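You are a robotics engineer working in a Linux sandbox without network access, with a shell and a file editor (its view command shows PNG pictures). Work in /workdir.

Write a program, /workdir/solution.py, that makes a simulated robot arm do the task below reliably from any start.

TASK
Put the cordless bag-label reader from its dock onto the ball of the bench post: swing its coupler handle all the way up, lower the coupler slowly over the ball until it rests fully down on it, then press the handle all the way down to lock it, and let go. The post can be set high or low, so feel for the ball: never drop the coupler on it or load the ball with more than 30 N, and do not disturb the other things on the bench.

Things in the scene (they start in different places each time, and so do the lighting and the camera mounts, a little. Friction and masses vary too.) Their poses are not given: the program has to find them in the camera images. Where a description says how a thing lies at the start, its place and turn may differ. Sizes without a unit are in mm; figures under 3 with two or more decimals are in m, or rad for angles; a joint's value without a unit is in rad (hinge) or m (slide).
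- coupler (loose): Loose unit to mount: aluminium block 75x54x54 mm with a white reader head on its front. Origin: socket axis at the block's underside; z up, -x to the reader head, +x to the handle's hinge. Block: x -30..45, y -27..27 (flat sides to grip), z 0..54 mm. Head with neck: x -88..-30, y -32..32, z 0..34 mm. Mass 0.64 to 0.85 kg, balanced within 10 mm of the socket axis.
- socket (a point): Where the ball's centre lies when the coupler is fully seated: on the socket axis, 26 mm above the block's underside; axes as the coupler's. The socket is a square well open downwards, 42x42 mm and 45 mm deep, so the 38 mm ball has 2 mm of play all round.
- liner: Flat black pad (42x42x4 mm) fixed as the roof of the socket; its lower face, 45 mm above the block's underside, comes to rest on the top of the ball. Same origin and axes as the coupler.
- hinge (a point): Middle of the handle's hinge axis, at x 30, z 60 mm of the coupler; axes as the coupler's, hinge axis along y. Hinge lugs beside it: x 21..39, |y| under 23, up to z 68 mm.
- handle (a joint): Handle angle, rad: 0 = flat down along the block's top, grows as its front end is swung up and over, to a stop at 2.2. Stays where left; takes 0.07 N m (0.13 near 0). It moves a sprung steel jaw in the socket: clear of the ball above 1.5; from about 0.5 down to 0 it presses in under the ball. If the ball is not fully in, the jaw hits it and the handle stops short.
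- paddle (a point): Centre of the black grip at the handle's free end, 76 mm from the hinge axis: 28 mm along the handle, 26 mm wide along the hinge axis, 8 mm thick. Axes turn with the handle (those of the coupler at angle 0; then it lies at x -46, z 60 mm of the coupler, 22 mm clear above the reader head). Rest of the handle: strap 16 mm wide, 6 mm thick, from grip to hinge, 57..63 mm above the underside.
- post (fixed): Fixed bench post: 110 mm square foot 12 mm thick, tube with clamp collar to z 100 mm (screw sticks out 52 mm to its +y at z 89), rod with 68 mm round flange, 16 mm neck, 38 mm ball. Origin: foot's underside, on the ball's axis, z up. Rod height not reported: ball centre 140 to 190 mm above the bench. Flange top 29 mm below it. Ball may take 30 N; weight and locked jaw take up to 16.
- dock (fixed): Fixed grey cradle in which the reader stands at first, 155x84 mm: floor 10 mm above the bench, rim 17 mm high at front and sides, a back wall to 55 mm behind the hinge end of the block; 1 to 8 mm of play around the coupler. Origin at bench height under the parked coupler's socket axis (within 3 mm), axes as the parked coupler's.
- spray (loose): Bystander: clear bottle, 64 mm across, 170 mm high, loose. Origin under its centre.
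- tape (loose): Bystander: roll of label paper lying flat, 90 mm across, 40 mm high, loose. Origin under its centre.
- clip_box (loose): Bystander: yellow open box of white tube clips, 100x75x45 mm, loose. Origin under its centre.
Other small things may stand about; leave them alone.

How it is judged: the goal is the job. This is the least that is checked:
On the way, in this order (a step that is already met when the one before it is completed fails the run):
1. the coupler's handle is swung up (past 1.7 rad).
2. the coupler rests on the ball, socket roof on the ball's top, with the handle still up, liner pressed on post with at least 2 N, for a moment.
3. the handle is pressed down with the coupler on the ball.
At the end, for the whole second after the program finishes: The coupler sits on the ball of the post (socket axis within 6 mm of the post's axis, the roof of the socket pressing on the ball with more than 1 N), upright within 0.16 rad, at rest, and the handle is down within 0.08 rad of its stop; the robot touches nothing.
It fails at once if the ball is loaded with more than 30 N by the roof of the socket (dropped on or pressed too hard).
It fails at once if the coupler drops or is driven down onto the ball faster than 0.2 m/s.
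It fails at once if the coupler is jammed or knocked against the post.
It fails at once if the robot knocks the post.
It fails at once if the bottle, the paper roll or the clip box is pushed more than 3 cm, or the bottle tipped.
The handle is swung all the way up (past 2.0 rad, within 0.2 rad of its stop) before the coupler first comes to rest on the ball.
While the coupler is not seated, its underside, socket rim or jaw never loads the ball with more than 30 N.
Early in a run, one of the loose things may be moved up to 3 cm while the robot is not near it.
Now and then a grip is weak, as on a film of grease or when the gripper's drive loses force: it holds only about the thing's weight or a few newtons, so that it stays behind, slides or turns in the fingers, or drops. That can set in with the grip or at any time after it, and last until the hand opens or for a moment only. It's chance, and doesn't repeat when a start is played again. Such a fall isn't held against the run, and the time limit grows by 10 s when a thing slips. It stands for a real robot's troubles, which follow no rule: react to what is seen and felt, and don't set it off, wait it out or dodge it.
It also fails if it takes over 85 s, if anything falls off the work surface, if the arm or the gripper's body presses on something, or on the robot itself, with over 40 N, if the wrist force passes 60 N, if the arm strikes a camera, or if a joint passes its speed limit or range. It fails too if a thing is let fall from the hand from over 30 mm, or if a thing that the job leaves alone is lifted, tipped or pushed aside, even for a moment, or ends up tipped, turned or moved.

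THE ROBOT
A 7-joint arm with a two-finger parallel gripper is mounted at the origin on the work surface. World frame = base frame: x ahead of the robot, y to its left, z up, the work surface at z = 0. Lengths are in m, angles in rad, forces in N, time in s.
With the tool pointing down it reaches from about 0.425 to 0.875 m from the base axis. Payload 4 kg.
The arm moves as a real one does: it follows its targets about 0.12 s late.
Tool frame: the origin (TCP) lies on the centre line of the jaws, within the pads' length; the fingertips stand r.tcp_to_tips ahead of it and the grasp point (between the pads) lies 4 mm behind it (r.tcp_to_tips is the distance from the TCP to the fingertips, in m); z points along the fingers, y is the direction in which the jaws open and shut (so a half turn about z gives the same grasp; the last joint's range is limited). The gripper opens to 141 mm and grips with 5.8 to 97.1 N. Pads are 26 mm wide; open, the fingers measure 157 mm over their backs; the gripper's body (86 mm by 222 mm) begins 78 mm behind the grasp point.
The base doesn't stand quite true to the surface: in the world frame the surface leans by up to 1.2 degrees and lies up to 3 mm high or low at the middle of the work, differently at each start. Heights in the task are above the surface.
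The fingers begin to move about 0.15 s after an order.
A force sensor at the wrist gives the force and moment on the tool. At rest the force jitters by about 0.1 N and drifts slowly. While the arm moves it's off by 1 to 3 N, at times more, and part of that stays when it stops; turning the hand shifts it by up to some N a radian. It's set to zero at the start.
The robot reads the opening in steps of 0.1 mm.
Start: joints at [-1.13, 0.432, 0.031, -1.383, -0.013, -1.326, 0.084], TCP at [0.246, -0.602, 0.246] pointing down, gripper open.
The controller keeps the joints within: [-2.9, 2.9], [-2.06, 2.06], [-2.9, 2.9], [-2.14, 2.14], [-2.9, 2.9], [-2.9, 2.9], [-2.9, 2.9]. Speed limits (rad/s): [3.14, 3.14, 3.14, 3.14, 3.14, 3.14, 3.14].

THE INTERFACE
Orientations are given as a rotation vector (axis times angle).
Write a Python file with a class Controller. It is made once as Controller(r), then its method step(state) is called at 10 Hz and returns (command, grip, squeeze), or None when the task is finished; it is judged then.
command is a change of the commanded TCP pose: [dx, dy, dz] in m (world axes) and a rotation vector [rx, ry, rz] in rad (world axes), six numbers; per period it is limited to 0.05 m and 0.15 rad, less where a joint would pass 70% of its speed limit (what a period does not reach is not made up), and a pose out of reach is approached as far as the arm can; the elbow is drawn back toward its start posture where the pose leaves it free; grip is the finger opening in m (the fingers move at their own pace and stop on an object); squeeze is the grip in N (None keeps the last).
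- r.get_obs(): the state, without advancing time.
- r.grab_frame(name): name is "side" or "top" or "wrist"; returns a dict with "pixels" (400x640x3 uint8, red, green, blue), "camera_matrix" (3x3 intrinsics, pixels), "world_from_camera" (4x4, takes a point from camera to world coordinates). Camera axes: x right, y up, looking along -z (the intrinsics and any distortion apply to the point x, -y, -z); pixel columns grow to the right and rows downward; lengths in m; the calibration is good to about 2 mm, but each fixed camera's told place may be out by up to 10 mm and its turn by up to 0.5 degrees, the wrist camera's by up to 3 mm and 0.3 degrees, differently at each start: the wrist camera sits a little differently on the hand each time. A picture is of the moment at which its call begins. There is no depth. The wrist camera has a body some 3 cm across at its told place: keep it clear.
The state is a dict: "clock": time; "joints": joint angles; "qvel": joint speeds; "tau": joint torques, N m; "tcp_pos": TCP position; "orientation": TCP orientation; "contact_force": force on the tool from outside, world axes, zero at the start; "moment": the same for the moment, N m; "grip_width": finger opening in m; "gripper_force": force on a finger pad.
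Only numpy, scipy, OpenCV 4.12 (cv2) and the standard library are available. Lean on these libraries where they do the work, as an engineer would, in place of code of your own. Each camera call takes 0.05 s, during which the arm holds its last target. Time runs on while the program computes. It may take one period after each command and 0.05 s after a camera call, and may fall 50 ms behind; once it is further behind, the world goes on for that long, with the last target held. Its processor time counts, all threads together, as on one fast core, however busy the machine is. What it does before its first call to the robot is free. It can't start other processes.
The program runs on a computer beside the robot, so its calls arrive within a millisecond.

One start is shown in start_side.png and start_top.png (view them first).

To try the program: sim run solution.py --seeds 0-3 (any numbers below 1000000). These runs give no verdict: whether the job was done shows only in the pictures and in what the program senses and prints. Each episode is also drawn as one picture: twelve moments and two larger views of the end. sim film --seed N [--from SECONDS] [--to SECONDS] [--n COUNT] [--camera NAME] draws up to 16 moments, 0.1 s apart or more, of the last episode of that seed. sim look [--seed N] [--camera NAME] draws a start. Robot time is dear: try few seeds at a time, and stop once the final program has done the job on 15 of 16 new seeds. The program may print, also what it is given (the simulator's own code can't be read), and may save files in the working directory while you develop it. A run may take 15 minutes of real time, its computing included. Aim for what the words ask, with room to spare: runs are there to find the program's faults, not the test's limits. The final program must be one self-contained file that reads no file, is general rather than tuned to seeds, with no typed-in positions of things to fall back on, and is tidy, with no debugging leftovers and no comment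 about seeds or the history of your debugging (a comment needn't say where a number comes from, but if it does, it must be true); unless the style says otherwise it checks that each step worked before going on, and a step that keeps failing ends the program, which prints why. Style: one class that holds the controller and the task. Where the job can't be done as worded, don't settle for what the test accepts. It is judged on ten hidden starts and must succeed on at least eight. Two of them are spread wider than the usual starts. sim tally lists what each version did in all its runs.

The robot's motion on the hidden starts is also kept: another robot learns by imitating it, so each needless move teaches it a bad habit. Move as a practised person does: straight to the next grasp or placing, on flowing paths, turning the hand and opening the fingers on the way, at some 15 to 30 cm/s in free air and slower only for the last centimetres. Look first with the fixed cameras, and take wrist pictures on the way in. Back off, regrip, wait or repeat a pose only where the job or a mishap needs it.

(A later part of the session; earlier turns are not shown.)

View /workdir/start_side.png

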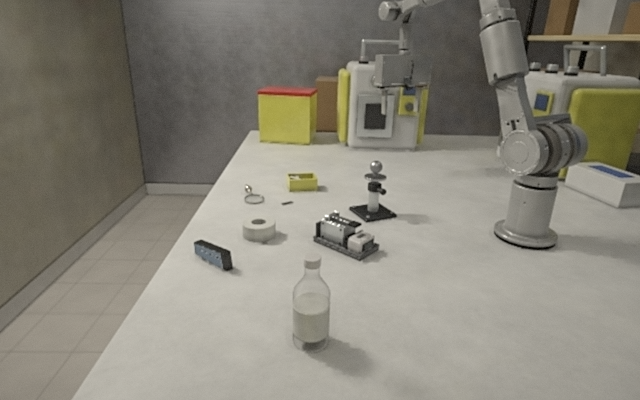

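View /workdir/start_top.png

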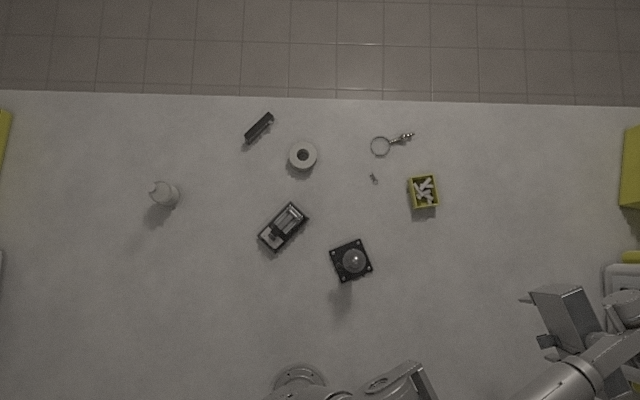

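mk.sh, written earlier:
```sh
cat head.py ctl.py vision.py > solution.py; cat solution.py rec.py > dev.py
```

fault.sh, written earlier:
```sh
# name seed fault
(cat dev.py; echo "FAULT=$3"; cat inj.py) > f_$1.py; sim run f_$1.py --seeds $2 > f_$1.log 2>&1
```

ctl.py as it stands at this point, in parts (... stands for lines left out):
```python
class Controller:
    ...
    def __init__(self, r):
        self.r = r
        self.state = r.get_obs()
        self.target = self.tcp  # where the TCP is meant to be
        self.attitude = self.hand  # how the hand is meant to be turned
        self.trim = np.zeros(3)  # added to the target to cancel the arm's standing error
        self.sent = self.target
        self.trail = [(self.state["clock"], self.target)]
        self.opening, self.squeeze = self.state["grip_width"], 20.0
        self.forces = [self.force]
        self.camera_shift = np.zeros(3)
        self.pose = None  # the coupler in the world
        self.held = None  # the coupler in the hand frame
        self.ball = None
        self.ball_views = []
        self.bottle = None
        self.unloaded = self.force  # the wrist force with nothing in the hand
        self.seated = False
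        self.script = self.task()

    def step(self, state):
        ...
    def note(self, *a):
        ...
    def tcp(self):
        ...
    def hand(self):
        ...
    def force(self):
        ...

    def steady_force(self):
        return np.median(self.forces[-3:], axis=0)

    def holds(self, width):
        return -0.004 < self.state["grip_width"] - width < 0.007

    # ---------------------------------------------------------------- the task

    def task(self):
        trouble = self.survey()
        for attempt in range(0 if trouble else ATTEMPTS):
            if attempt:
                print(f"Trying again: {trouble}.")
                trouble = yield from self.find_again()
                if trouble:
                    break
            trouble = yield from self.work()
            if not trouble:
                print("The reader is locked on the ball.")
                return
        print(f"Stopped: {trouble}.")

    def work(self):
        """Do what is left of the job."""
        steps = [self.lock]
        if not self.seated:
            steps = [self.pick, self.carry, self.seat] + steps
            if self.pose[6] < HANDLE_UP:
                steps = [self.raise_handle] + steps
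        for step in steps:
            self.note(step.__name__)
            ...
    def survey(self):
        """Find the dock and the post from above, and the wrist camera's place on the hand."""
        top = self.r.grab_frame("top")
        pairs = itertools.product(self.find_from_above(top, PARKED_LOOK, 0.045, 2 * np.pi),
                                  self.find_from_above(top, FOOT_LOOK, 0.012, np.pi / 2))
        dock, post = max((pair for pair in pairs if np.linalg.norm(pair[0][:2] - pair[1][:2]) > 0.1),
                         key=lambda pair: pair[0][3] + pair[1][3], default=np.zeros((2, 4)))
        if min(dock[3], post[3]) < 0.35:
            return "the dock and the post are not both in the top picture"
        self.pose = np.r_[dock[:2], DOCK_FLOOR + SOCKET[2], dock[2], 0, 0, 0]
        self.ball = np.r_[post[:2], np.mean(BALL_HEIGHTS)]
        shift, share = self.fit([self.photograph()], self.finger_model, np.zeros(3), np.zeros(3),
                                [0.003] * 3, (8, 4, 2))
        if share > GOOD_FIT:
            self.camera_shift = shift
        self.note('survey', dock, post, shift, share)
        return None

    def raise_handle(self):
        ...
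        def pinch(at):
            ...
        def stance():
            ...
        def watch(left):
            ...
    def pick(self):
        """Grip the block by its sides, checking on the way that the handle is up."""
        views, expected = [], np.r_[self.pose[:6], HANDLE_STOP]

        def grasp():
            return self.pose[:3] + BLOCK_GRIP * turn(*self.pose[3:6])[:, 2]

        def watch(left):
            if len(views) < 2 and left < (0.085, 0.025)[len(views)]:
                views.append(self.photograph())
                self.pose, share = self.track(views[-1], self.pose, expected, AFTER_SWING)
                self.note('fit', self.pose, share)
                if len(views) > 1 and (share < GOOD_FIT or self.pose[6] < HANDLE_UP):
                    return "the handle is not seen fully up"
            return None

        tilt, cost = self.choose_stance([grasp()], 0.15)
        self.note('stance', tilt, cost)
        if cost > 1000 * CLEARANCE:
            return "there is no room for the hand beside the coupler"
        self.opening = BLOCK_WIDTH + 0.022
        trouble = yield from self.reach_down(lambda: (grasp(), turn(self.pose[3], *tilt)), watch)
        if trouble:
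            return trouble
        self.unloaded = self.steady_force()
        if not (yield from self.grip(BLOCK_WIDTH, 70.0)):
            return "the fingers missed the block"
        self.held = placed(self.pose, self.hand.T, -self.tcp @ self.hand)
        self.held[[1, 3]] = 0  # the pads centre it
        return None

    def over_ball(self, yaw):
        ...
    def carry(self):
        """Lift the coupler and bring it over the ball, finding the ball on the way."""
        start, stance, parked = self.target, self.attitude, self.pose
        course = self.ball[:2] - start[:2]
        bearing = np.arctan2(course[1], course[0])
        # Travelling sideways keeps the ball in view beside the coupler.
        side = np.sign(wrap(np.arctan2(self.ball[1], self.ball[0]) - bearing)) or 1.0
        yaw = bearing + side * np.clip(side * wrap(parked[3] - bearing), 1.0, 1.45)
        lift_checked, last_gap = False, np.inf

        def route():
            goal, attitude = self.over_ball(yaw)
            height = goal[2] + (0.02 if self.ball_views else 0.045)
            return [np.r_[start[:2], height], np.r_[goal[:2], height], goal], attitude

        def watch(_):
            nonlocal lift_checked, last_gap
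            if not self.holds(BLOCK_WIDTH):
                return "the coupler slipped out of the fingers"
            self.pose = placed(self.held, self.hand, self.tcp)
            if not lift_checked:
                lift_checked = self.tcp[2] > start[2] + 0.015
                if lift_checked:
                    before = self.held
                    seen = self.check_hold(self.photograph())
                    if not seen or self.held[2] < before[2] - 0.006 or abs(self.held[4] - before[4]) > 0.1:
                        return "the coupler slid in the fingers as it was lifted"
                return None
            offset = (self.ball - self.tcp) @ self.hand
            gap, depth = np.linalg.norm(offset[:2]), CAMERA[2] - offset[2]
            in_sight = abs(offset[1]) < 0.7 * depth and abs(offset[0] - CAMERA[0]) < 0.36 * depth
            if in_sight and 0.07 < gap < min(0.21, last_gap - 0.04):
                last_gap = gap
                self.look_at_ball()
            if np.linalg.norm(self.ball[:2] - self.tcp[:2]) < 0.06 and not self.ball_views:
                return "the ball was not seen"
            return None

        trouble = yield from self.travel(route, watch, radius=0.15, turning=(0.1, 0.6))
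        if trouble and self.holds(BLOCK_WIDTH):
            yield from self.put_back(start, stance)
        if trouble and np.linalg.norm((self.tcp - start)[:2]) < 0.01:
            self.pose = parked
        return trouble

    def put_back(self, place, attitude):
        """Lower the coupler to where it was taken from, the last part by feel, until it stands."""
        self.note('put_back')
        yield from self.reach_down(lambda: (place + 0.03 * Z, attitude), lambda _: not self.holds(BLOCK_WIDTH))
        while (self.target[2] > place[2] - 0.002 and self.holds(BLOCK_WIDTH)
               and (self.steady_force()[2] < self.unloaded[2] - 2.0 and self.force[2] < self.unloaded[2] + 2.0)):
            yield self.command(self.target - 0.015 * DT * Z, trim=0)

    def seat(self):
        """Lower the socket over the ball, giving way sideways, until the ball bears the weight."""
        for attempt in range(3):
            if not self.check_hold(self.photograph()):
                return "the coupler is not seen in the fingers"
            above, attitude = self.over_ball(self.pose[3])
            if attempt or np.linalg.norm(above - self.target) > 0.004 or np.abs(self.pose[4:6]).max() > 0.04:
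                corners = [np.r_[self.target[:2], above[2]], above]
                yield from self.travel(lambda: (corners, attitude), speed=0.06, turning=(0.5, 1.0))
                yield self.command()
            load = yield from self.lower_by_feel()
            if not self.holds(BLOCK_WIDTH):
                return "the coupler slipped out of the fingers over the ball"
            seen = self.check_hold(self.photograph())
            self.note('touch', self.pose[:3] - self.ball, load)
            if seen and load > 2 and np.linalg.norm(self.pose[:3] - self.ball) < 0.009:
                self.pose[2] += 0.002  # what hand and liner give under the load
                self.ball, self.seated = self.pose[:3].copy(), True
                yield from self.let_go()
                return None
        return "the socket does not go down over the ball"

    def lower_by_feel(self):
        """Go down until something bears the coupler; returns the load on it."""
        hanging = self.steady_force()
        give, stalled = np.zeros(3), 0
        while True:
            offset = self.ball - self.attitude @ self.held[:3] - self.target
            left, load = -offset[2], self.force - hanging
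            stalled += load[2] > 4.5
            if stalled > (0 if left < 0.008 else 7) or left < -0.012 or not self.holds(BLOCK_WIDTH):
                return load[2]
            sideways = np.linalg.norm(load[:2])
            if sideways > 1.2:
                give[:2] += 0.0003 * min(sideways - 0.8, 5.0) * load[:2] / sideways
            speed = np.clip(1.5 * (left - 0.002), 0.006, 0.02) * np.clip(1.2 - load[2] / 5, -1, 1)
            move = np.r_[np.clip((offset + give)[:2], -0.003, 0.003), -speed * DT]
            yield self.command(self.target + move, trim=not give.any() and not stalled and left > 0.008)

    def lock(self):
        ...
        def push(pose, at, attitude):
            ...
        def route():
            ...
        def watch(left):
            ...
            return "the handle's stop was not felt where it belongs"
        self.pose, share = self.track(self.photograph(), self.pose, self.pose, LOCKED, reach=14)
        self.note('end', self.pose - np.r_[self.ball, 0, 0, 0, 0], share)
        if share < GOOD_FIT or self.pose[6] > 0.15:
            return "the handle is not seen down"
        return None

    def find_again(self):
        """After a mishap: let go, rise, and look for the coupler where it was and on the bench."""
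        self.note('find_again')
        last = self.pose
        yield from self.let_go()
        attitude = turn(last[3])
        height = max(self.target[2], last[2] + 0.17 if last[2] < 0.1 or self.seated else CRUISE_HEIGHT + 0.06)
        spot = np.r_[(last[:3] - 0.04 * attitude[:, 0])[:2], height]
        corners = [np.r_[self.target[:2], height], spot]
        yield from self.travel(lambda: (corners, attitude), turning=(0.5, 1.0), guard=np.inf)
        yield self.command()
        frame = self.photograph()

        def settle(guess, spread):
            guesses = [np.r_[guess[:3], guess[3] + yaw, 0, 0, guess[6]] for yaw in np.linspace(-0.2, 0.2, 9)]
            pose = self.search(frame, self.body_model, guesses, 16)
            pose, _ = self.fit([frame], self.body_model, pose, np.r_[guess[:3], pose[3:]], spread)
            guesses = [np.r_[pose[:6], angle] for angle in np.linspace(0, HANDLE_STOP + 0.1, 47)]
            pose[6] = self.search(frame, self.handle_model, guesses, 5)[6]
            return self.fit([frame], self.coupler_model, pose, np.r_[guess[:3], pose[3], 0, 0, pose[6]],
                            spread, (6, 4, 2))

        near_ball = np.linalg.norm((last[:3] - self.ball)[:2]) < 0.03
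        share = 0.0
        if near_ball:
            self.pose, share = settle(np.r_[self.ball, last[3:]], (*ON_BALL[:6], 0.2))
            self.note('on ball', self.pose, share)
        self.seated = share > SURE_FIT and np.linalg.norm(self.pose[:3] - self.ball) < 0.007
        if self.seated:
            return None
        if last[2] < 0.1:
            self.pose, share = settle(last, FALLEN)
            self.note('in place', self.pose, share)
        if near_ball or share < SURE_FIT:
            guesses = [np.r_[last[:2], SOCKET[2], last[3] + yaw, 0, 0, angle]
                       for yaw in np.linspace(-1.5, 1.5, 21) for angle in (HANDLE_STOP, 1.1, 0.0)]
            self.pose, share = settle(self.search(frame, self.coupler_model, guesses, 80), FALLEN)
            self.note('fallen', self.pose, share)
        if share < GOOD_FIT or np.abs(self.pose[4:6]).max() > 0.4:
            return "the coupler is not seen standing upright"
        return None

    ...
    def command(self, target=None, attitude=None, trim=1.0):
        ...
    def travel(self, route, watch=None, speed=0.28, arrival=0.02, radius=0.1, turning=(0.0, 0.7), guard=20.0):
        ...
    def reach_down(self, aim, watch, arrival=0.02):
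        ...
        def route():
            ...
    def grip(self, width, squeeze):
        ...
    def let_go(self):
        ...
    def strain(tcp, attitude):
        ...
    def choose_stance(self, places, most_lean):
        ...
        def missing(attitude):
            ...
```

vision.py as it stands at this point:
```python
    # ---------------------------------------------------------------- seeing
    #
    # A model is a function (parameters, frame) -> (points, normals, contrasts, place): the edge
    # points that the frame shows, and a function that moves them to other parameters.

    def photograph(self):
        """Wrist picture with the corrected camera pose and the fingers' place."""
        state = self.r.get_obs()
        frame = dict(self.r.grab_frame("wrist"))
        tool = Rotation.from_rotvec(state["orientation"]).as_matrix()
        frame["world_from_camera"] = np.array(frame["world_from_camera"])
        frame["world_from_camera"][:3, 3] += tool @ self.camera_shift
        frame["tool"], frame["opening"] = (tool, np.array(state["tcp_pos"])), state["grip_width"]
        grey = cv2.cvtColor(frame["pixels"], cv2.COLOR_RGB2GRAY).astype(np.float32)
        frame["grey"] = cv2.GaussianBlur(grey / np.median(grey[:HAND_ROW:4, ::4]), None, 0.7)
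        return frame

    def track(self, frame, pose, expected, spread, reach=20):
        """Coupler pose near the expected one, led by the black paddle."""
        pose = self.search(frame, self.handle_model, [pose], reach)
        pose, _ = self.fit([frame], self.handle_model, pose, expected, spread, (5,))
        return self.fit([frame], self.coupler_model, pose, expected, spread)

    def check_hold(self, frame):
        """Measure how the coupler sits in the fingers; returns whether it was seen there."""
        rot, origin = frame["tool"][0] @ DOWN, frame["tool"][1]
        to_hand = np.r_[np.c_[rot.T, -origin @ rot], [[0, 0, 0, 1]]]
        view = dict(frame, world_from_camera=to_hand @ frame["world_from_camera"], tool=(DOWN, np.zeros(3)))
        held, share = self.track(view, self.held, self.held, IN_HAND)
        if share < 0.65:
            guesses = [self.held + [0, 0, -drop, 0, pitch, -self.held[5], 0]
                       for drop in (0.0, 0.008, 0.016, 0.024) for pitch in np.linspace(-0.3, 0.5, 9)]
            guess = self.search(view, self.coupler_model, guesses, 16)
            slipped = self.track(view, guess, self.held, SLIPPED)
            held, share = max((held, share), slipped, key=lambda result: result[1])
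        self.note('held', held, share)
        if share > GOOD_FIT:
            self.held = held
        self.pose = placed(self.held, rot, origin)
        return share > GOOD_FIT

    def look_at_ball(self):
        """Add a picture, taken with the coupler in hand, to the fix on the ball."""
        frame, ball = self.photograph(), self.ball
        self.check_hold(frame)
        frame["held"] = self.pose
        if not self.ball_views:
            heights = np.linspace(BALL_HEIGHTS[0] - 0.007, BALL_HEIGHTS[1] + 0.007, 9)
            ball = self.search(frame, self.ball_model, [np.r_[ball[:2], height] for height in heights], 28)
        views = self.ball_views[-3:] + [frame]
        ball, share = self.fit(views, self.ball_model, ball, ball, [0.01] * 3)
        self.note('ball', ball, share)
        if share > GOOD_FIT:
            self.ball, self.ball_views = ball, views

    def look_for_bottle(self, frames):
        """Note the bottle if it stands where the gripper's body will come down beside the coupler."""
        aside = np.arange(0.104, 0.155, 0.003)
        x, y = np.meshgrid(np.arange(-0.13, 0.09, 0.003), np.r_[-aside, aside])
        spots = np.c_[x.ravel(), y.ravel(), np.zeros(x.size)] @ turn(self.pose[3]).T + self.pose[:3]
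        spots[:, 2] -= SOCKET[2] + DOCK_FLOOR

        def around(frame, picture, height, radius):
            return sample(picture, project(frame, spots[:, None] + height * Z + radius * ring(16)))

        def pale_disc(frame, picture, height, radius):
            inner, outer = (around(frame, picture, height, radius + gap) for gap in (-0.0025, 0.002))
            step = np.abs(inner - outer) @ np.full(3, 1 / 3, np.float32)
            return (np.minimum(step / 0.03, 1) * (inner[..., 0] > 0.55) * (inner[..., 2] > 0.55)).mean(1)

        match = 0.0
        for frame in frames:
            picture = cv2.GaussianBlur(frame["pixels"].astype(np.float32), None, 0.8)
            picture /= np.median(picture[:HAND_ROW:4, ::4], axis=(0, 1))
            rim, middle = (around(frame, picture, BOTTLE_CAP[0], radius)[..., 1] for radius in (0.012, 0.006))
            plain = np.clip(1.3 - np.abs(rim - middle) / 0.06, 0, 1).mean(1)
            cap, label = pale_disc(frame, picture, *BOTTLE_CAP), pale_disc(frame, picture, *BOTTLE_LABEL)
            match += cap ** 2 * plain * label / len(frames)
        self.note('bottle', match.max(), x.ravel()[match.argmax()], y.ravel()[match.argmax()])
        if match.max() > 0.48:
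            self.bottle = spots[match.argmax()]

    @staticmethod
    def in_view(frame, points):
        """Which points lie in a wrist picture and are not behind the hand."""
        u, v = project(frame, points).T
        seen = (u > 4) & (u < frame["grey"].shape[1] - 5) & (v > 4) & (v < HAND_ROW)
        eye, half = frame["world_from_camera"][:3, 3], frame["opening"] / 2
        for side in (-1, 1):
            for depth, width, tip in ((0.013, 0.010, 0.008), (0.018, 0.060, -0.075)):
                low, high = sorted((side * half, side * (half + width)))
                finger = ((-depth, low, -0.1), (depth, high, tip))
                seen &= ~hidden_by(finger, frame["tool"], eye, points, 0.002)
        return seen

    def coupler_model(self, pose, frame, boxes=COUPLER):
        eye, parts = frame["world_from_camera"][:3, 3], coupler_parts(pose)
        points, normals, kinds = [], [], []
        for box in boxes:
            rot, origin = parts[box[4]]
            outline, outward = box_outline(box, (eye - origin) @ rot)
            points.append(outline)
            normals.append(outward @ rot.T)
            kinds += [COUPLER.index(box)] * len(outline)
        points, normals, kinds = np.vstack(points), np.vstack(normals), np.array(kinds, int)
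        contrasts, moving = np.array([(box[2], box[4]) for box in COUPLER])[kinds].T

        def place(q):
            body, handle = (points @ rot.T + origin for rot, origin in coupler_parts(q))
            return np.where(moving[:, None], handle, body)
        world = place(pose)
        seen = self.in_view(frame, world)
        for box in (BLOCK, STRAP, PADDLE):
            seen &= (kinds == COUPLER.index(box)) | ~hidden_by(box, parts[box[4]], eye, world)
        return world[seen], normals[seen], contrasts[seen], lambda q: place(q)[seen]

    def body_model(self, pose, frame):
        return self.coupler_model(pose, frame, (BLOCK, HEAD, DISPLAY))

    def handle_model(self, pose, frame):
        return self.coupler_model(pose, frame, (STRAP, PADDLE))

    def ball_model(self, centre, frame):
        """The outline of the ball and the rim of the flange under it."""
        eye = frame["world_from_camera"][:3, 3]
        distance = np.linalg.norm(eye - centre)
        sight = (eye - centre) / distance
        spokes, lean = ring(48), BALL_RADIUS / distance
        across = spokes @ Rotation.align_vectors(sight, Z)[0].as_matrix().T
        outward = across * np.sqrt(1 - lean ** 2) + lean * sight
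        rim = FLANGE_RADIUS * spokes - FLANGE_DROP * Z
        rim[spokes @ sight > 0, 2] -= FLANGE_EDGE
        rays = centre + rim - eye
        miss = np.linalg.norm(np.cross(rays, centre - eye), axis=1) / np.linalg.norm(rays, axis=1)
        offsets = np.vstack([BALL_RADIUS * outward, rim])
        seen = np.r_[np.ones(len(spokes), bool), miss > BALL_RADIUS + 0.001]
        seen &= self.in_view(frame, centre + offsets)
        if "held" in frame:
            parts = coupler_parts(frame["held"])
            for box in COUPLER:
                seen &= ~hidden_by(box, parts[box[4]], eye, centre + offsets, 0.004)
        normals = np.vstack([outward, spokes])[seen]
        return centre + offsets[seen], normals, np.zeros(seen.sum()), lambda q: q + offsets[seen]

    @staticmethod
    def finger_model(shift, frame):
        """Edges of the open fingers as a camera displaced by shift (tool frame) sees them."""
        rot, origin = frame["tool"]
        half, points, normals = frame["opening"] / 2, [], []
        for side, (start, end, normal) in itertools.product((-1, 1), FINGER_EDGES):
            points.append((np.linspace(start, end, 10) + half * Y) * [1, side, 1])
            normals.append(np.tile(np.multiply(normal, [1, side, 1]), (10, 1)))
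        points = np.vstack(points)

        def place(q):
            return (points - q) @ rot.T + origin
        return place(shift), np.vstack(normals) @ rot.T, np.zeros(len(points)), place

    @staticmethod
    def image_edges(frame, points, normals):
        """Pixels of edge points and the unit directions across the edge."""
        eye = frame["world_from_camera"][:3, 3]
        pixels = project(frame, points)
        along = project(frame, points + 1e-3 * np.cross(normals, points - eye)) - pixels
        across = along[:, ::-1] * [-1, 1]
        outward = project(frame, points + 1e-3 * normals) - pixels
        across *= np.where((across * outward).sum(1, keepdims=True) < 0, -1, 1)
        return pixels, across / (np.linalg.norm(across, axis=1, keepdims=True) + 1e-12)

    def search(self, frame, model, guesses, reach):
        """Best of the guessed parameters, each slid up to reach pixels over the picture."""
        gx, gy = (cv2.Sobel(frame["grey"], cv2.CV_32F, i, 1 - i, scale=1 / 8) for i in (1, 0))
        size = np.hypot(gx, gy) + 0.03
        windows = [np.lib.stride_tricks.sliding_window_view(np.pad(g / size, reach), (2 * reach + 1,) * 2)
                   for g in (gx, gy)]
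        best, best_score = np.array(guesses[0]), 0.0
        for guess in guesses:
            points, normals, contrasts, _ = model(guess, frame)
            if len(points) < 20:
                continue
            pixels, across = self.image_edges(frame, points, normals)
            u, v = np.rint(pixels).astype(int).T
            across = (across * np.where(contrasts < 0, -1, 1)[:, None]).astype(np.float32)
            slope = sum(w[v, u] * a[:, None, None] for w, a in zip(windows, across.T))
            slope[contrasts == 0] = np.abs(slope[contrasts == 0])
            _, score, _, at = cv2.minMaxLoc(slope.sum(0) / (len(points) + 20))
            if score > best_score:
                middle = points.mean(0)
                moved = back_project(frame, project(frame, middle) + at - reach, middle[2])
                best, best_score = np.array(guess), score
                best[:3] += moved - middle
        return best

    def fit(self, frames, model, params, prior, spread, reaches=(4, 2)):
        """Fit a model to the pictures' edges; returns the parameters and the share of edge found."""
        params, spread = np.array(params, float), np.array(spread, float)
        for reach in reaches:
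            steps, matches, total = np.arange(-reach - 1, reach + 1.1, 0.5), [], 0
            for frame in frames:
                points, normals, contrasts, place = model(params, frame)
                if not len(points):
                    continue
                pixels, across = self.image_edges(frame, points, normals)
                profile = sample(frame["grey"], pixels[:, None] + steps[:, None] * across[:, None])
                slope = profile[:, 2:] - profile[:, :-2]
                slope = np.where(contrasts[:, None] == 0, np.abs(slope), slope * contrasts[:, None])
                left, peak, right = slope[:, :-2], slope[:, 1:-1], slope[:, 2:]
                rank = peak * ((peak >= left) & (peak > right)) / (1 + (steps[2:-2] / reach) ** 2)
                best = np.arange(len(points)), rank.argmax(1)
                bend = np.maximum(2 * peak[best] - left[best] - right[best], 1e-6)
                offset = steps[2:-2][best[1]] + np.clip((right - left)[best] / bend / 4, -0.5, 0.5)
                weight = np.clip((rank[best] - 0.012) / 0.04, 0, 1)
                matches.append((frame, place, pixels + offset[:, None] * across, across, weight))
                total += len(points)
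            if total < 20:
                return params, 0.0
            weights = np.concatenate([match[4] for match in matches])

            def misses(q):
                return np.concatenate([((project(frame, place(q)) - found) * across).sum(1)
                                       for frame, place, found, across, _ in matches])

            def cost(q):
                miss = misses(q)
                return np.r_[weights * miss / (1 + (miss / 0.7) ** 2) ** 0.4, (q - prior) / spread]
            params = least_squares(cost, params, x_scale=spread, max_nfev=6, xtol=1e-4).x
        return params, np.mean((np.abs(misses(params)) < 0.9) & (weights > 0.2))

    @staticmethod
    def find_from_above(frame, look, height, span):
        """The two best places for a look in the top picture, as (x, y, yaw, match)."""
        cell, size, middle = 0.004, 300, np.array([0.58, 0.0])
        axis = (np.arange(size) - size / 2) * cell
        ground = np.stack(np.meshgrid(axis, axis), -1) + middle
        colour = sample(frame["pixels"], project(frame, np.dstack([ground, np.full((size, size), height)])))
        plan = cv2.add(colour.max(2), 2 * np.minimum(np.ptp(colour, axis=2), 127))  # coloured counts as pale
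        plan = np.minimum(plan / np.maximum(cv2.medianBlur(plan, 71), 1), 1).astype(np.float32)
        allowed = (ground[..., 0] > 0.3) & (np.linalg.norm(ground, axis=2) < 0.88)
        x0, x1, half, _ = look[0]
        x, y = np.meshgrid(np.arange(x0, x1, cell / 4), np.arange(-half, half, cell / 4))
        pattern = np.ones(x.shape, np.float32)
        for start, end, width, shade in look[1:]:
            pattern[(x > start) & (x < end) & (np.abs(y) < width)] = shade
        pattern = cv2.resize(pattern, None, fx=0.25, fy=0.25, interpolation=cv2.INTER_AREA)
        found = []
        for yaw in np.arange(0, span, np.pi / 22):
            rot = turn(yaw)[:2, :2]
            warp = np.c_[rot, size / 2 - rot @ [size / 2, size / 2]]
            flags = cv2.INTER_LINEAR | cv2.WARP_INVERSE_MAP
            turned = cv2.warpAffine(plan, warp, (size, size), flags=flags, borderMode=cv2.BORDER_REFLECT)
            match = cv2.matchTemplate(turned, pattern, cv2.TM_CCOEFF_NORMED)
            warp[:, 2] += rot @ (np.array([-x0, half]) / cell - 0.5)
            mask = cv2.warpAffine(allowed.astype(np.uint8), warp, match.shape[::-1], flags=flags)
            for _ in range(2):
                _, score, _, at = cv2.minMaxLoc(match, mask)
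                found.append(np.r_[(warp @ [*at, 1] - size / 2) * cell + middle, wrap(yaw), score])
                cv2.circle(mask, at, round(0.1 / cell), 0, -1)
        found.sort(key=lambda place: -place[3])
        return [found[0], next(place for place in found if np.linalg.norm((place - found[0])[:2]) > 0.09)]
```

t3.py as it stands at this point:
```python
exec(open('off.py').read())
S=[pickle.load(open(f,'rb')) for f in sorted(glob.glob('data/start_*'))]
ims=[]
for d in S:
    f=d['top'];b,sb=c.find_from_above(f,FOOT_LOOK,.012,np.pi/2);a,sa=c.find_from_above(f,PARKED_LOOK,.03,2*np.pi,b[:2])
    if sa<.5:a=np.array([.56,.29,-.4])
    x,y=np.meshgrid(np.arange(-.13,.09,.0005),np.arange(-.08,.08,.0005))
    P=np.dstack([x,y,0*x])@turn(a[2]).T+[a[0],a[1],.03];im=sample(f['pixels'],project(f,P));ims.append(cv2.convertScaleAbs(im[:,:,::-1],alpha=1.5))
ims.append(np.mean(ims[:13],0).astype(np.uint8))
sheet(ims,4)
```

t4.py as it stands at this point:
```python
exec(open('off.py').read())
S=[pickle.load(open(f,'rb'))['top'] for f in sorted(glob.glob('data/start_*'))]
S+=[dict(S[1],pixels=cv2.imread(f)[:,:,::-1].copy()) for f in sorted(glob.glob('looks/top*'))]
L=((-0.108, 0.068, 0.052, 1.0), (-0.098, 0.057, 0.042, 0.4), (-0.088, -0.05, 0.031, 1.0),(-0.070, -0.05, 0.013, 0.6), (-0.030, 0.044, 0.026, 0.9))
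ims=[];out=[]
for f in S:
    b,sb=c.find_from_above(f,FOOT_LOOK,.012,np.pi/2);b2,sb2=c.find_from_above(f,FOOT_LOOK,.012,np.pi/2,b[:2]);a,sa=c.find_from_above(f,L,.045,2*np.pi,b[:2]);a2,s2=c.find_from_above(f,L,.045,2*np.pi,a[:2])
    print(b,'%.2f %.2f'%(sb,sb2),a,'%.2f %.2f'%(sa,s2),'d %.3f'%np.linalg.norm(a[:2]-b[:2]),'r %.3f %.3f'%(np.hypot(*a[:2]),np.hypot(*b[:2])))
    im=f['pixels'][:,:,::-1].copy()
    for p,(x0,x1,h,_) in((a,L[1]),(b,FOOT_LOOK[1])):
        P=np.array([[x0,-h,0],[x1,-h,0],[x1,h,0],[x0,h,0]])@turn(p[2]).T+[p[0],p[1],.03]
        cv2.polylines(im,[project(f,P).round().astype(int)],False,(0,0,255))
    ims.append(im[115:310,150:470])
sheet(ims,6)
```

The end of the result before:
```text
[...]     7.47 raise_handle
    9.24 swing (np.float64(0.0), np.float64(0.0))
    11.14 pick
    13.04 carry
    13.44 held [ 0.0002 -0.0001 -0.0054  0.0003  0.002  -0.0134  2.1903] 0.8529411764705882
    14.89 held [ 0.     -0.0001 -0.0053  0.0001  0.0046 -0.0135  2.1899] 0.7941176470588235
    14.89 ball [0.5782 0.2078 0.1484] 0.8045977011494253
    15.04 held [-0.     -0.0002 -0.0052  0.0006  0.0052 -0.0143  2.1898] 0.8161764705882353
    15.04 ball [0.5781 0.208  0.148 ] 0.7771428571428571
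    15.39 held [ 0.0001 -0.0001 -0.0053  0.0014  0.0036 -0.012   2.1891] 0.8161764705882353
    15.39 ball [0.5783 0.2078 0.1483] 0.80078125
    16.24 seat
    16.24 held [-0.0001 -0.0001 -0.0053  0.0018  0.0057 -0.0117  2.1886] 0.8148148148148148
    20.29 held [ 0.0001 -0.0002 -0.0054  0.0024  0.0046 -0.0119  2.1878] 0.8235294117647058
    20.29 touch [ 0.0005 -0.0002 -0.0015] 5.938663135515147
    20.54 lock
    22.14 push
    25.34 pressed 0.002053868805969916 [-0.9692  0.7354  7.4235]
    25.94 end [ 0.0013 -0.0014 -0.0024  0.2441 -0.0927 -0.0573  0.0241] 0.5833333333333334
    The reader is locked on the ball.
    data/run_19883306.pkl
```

```bash
cd /workdir; python3 - <<'E'
s=open('ctl.py').read()
a=s.index("        lift_checked, last_gap = False");b=s.index("    def lower_by_feel")
s=s[:a]+'''        lift_checked, last_gap = False, np.inf

        def route():
            goal, attitude = self.over_ball(yaw)
            height = goal[2] + (0.02 if self.ball_views else 0.045)
            return [np.r_[start[:2], height], np.r_[goal[:2], height], goal], attitude

        def watch(_):
            nonlocal lift_checked, last_gap
            if not self.holds(BLOCK_WIDTH):
                return "the coupler slipped out of the fingers"
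            self.pose = placed(self.held, self.hand, self.tcp)
            offset = (self.ball - self.tcp) @ self.hand
            gap, depth = np.linalg.norm(offset[:2]), CAMERA[2] - offset[2]
            in_sight = abs(offset[1]) < 0.7 * depth and abs(offset[0] - CAMERA[0]) < 0.36 * depth
            ball_due = in_sight and 0.07 < gap < min(0.21, last_gap - 0.04)
            lift_due = not lift_checked and self.tcp[2] > start[2] + 0.015
            if ball_due or lift_due or self.state["gripper_force"] < self.squeeze / 2:
                frame, lift_checked = self.photograph(), lift_checked or lift_due
                if not self.check_hold(frame) or self.turned() or self.held[2] < self.gripped[2] - 0.009:
                    return "the coupler is slipping in the fingers"
                if ball_due:
                    last_gap = gap
                    self.look_at_ball(frame)
            if np.linalg.norm(self.ball[:2] - self.tcp[:2]) < 0.06 and not self.ball_views:
                return "the ball was not seen"
            return None

        return (yield from self.travel(route, watch, radius=0.15, turning=(0.1, 0.6)))

    def seat(self):
        """Lower the socket over the ball, giving way sideways, until the ball bears the weight."""
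        seen = self.check_hold(self.photograph())
        for attempt in range(3):
            if not seen or self.turned():
                return "the coupler has turned in the fingers"
            above, attitude = self.over_ball(self.pose[3])
            if attempt or np.linalg.norm(above - self.target) > 0.004 or np.abs(self.pose[4:6]).max() > 0.04:
                corners = [np.r_[self.target[:2], above[2]], above]
                yield from self.travel(lambda: (corners, attitude), speed=0.06, turning=(0.5, 1.0))
                yield self.command()
            load = yield from self.lower_by_feel()
            if not self.holds(BLOCK_WIDTH):
                return "the coupler slipped out of the fingers over the ball"
            seen = self.check_hold(self.photograph())
            self.note('touch', self.pose[:3] - self.ball, load)
            miss = np.abs(self.pose[:3] - self.ball)
            if seen and load > 2 and miss[2] < 0.008 and np.linalg.norm(miss[:2]) < 0.014:
                self.pose[2] += 0.001  # what hand and liner give under the load
                self.ball, self.seated, self.held = self.pose[:3].copy(), True, None
                yield from self.let_go()
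                return None
        return "the socket does not go down over the ball"

'''+s[b:]
s=s.replace("start, stance, parked = self.target, self.attitude, self.pose\n","start = self.target\n").replace("wrap(parked[3] - bearing)","wrap(self.pose[3] - bearing)")
s=s.replace("        self.held[[1, 3]] = 0  # the pads centre it\n","        self.held[[1, 3]] = 0  # the pads centre it\n        self.gripped, self.taken_from = self.held, self.pose\n")
s=s.replace("        self.ball = None\n","        self.gripped = None  # the same, when the fingers shut\n        self.taken_from = None  # its pose then\n        self.overview = None\n        self.ball = None\n")
s=s.replace('''top = self.r.grab_frame("top")''','''top = self.overview = self.r.grab_frame("top")''')
s=s.replace('''    # ---------------------------------------------------------------- the task''','''    def turned(self):
        return abs(self.held[4] - self.gripped[4]) > 0.13

    # ---------------------------------------------------------------- the task''')
a=s.index("    def task");b=s.index("    def work")
s=s[:a]+'''    def task(self):
        trouble = self.survey()
        for attempts_left in reversed(range(0 if trouble else ATTEMPTS)):
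            trouble = yield from self.work()
            if not trouble:
                print("The reader is locked on the ball.")
                return
            print(f"Mishap: {trouble}.")
            if self.held is not None and self.holds(BLOCK_WIDTH):
                yield from self.set_down()
            self.held = None
            yield from self.let_go()
            if attempts_left and not (yield from self.find_again()):
                trouble = "the coupler is not seen standing upright"
                break
        print(f"Stopped: {trouble}.")

'''+s[b:]
s=s.replace('''    def find_again(self):
        """After a mishap: let go, rise, and look for the coupler where it was and on the bench."""
        self.note('find_again')
        last = self.pose
        yield from self.let_go()
''','''    def set_down(self):
        """Stand the coupler where it was taken from if the hand is still there, else on a free spot."""
        self.note('set_down')
        body, origin = coupler_parts(placed(self.held, self.attitude, np.zeros(3)))[0]
        sag = -min((origin + body @ [x, y, 0.0])[2] for x in (-0.088, 0.045) for y in (-0.03, 0.03))
        spot, floor, height = self.target[:2], self.taken_from[2] - SOCKET[2], self.target[2]
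        if np.linalg.norm(spot - self.taken_from[:2]) > 0.012 or height > floor + 0.13:
            spot, floor = self.free_spot(), 0.0
            near_post = np.linalg.norm(self.target[:2] - self.ball[:2]) < 0.16
            height = max(height, self.ball[2] + BALL_RADIUS + sag + 0.03 if near_post else 0.09 + sag)
        corners = [np.r_[self.target[:2], height], np.r_[spot, height], np.r_[spot, min(height, floor + sag + 0.02)]]
        self.note('spot', spot)
        yield from self.travel(lambda: (corners, self.attitude), lambda _: not self.holds(BLOCK_WIDTH), radius=0.07)
        while self.holds(BLOCK_WIDTH) and self.target[2] > floor + 0.022 and self.force[2] < self.unloaded[2]:
            yield self.command(self.target - 0.016 * DT * Z, trim=0)
        self.pose = placed(self.held, self.hand, self.tcp)
        self.pose[[2, 4, 5]] = floor + SOCKET[2], 0, 0

    def find_again(self):
        """Rise and look for the coupler on the ball, where it last was and around; returns if found."""
        self.note('find_again')
        last = self.pose
''')
s=s.replace('''        if self.seated:
            return None
        if last[2]''','''        if self.seated:
            return True
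        if last[2]''').replace('''        if share < GOOD_FIT or np.abs(self.pose[4:6]).max() > 0.4:
            return "the coupler is not seen standing upright"
        return None
''','''        return share > SURE_FIT and np.abs(self.pose[4:6]).max() < 0.4
''')
s=s.replace("if near_ball or share < SURE_FIT:","if share < SURE_FIT or last[2] >= 0.1:")
s=s.replace("last[2] < 0.1 or self.seated else CRUISE_HEIGHT + 0.06","last[2] < 0.1 or near_ball else CRUISE_HEIGHT").replace("        near_ball = np.linalg.norm((last[:3] - self.ball)[:2]) < 0.03\n","").replace("        attitude = turn(last[3])\n","        attitude, near_ball = turn(last[3]), np.linalg.norm((last[:3] - self.ball)[:2]) < 0.03\n")
s=s.replace('''            if not self.holds(BLOCK_WIDTH):
                return "the coupler slipped out of the fingers"
            self.pose = placed(self.held, self.hand, self.tcp)
''','''            if not self.holds(BLOCK_WIDTH):
                return "the coupler slipped out of the fingers"
            self.pose = placed(self.held, self.hand, self.tcp)
''')
s=s.replace('''        if last[2] < 0.1:
            self.pose, share = settle(last, FALLEN)''','''        if last[2] < 0.1:
            self.pose, share = settle(np.r_[last[:2], min(last[2], SOCKET[2] + DOCK_FLOOR), last[3:]], FALLEN)''')
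open('ctl.py','w').write(s)
v=open('vision.py').read()
v=v.replace('''    def look_at_ball(self):
        """Add a picture, taken with the coupler in hand, to the fix on the ball."""
        frame, ball = self.photograph(), self.ball
        self.check_hold(frame)
        frame["held"] = self.pose
''','''    def look_at_ball(self, frame):
        """Add a picture, taken with the coupler in hand, to the fix on the ball."""
        frame["held"], ball = self.pose, self.ball
''')
v+='''
    def free_spot(self):
        """The nearest place within easy reach where the first top picture shows bare bench."""
        cell = 0.005
        ground = np.stack(np.meshgrid(np.arange(0.25, 0.95, cell), np.arange(-0.6, 0.6, cell)), -1)
        pixels = project(self.overview, np.dstack([ground, np.full(ground.shape[:2], 0.02)]))
        plan = cv2.GaussianBlur(sample(self.overview["pixels"], pixels).astype(np.float32), None, 0.8)
        edges = cv2.morphologyEx(plan, cv2.MORPH_GRADIENT, np.ones((3, 3))).max(2) > 0.08 * np.median(plan)
        room = cell * cv2.distanceTransform((~edges).astype(np.uint8), cv2.DIST_L2, 5)
        room = np.minimum(room, np.linalg.norm(ground - self.ball[:2], axis=2) - 0.07)
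        cost = (np.linalg.norm(ground - self.target[:2], axis=2) + 10 * np.maximum(0.12 - room, 0)
                + 20 * np.maximum(np.abs(np.linalg.norm(ground, axis=2) - 0.61) - 0.14, 0))
        return ground[np.unravel_index(cost.argmin(), cost.shape)]
'''
open('vision.py','w').write(v)
E
cat > t13.py <<'E'
exec(open('off.py').read())
S=[pickle.load(open(f,'rb'))['top'] for f in sorted(glob.glob('data/start_*'))]
S+=[dict(S[1],pixels=cv2.imread(f)[:,:,::-1].copy()) for f in sorted(glob.glob('looks/top*'))]
ims=[]
for f in S:
    pairs=itertools.product(c.find_from_above(f,PARKED_LOOK,.045,2*np.pi),c.find_from_above(f,FOOT_LOOK,.012,np.pi/2))
    a,b=max((p for p in pairs if np.linalg.norm(p[0][:2]-p[1][:2])>.1),key=lambda p:p[0][3]+p[1][3])
    c.overview=f;c.ball=b;im=f['pixels'][:,:,::-1].copy()
    for w,col in((.3,(255,0,0)),(.9,(0,160,0))):
      c.target=a+(b-a)*w;s=c.free_spot();cv2.polylines(im,[project(f,np.r_[s,.02]+.09*ring(20)).round().astype(int)],True,col)
    for p,(x0,x1,h,_) in((a,PARKED_LOOK[1]),(b,FOOT_LOOK[1])):
        P=np.array([[x0,-h,0],[x1,-h,0],[x1,h,0],[x0,h,0]])@turn(p[2]).T+[p[0],p[1],.03]
        cv2.polylines(im,[project(f,P).round().astype(int)],False,(0,0,255))
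    ims.append(im[115:310,150:470])
sheet(ims,6)
E
sh mk.sh; python3 t13.py;  sh fault.sh C 17 "('carry',0.7,'weak',99)"; sh fault.sh F 15 "('pick',0,'weak',99)"; for n in C F; do grep -v " fit \|stance\|survey\|bottle\|printed\|drawn\|1 run" f_$n.log; done
```

View /workdir/pics/z.png

```text
seed 17: ran (33.11 s, 0.06 s of it while the program computed)
  peaks (forces smoothed over 0.04 s; joint_speed as a share of its limit): {'wrist_N': 17.54, 'joint_speed': 0.25}
    0.00 raise_handle
    4.01 swing (np.float64(0.0), np.float64(0.0))
    6.51 pick
    8.41 carry
    8.81 held [ 0.0026  0.0004 -0.0055  0.0016 -0.0169  0.0127  2.2049] 0.8540145985401459
    9.16 INJECT [ 0.4898 -0.0703  0.149 ]
    9.26 held [ 0.0008  0.0002 -0.0063  0.0001  0.0696  0.0013  2.2017] 0.8115942028985508
    9.41 held [ 0.0022 -0.0003 -0.0101 -0.0011  0.1327 -0.0045  2.2037] 0.8803418803418803
    9.56 held [ 0.004  -0.0005 -0.0148 -0.0014  0.1806 -0.0064  2.2052] 0.7966101694915254
    Mishap: the coupler is slipping in the fingers.
    9.56 set_down
    9.56 spot [ 0.35  -0.315]
    14.51 find_again
    16.01 in place [ 0.3539 -0.3127  0.0182  0.356  -0.0734  0.0131  2.2725] 0.923728813559322
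    16.01 pick
    18.16 carry
    18.56 held [ 0.001   0.0005 -0.0052  0.0008 -0.0674  0.01    2.2693] 0.7185185185185186
    20.41 held [ 0.0018 -0.     -0.0058  0.0005 -0.073   0.0048  2.2685] 0.8059701492537313
    20.41 ball [0.5198 0.1911 0.191 ] 0.8372093023255814
    20.66 held [ 0.0015  0.0001 -0.0057 -0.0002 -0.069   0.0053  2.2677] 0.8074074074074075
    20.66 ball [0.5198 0.1904 0.1919] 0.8238636363636364
    20.91 held [ 0.0017  0.0001 -0.0058 -0.0003 -0.0708  0.0063  2.267 ] 0.762962962962963
    20.91 ball [0.5197 0.1895 0.1934] 0.8233082706766918
    21.76 seat
    21.76 held [ 0.0018  0.0001 -0.0058  0.0001 -0.0724  0.0059  2.2662] 0.7851851851851852
    26.11 held [ 0.0019  0.     -0.0059  0.0001 -0.0727  0.005   2.2655] 0.8
    26.11 touch [ 0.0005 -0.0001 -0.0032] 6.228106411589484
    26.36 lock
    27.96 push
    31.16 pressed 0.0020305709173982223 [-0.4221 -0.3165  8.7766]
    31.76 end [ 0.0023 -0.0002  0.0007  0.2929 -0.0942 -0.0151 -0.0169] 0.6703910614525139
    The reader is locked on the ball.
    data/run_20040512.pkl
seed 15: ran (32.12 s, 0.22 s of it while the program computed)
  peaks (forces smoothed over 0.04 s; joint_speed as a share of its limit): {'wrist_N': 10.36, 'joint_speed': 0.22}
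    0.00 raise_handle
    3.97 swing (np.float64(0.0), np.float64(0.0))
    6.47 pick
    7.87 INJECT [ 0.5029 -0.1756  0.0332]
    8.37 carry
    8.47 held [ 0.0026  0.0005 -0.003   0.0021  0.0006  0.0108  2.2054] 0.781021897810219
    8.62 held [ 0.005  -0.0007 -0.0084  0.0023  0.0324  0.0124  2.2065] 0.7285714285714285
    8.77 held [ 0.0081 -0.0005 -0.0103  0.0026  0.066  -0.0011  2.2084] 0.7342657342657343
    8.92 held [ 0.0063 -0.0005 -0.0098  0.002   0.0843 -0.0012  2.2093] 0.7542372881355932
    9.07 held [ 0.0048 -0.0002 -0.0075  0.0027  0.1049  0.0018  2.2104] 0.8983050847457628
    9.22 held [ 0.0024  0.     -0.0053  0.0026  0.1308  0.0041  2.2117] 0.8559322033898306
    9.37 held [ 0.0018  0.     -0.0049  0.0026  0.1383  0.0046  2.2121] 0.8389830508474576
    Mishap: the coupler is slipping in the fingers.
    9.37 set_down
    9.37 spot [ 0.375 -0.31 ]
    13.62 find_again
    15.22 in place [ 0.3773 -0.3104  0.0154 -0.295  -0.0293  0.0091  2.2219] 0.8957345971563981
    15.22 pick
    17.37 carry
    17.77 held [ 0.0003  0.0003 -0.004   0.0004 -0.0151  0.0174  2.2249] 0.8134328358208955
    19.52 held [ 0.0003  0.0003 -0.0041  0.0013 -0.0148  0.0185  2.2243] 0.8208955223880597
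    19.52 ball [0.5063 0.1764 0.1894] 0.5529411764705883
    19.67 held [ 0.0003  0.0002 -0.0038  0.0015 -0.0144  0.0174  2.2236] 0.7985074626865671
    19.67 ball [0.5064 0.1779 0.1876] 0.6608187134502924
    20.02 held [ 0.0004  0.0003 -0.0041  0.0025 -0.0148  0.02    2.2234] 0.8283582089552238
    20.02 ball [0.5065 0.1784 0.1868] 0.5961538461538461
    20.87 seat
    20.87 held [ 0.0003  0.0002 -0.004   0.0033 -0.013   0.0188  2.2231] 0.7985074626865671
    25.02 held [ 0.0003  0.0001 -0.0037  0.0038 -0.0131  0.0177  2.2225] 0.7611940298507462
    25.02 touch [ 0.     -0.0001 -0.0015] 7.240404644659799
    25.27 lock
    26.87 push
    30.17 pressed 0.0015247146217023944 [-0.2247 -0.2518  8.8383]
    30.77 end [ 0.0015 -0.001  -0.0007 -0.1418 -0.0919  0.0001  0.0352] 0.6046511627906976
    The reader is locked on the ball.
    data/run_20103879.pkl
```

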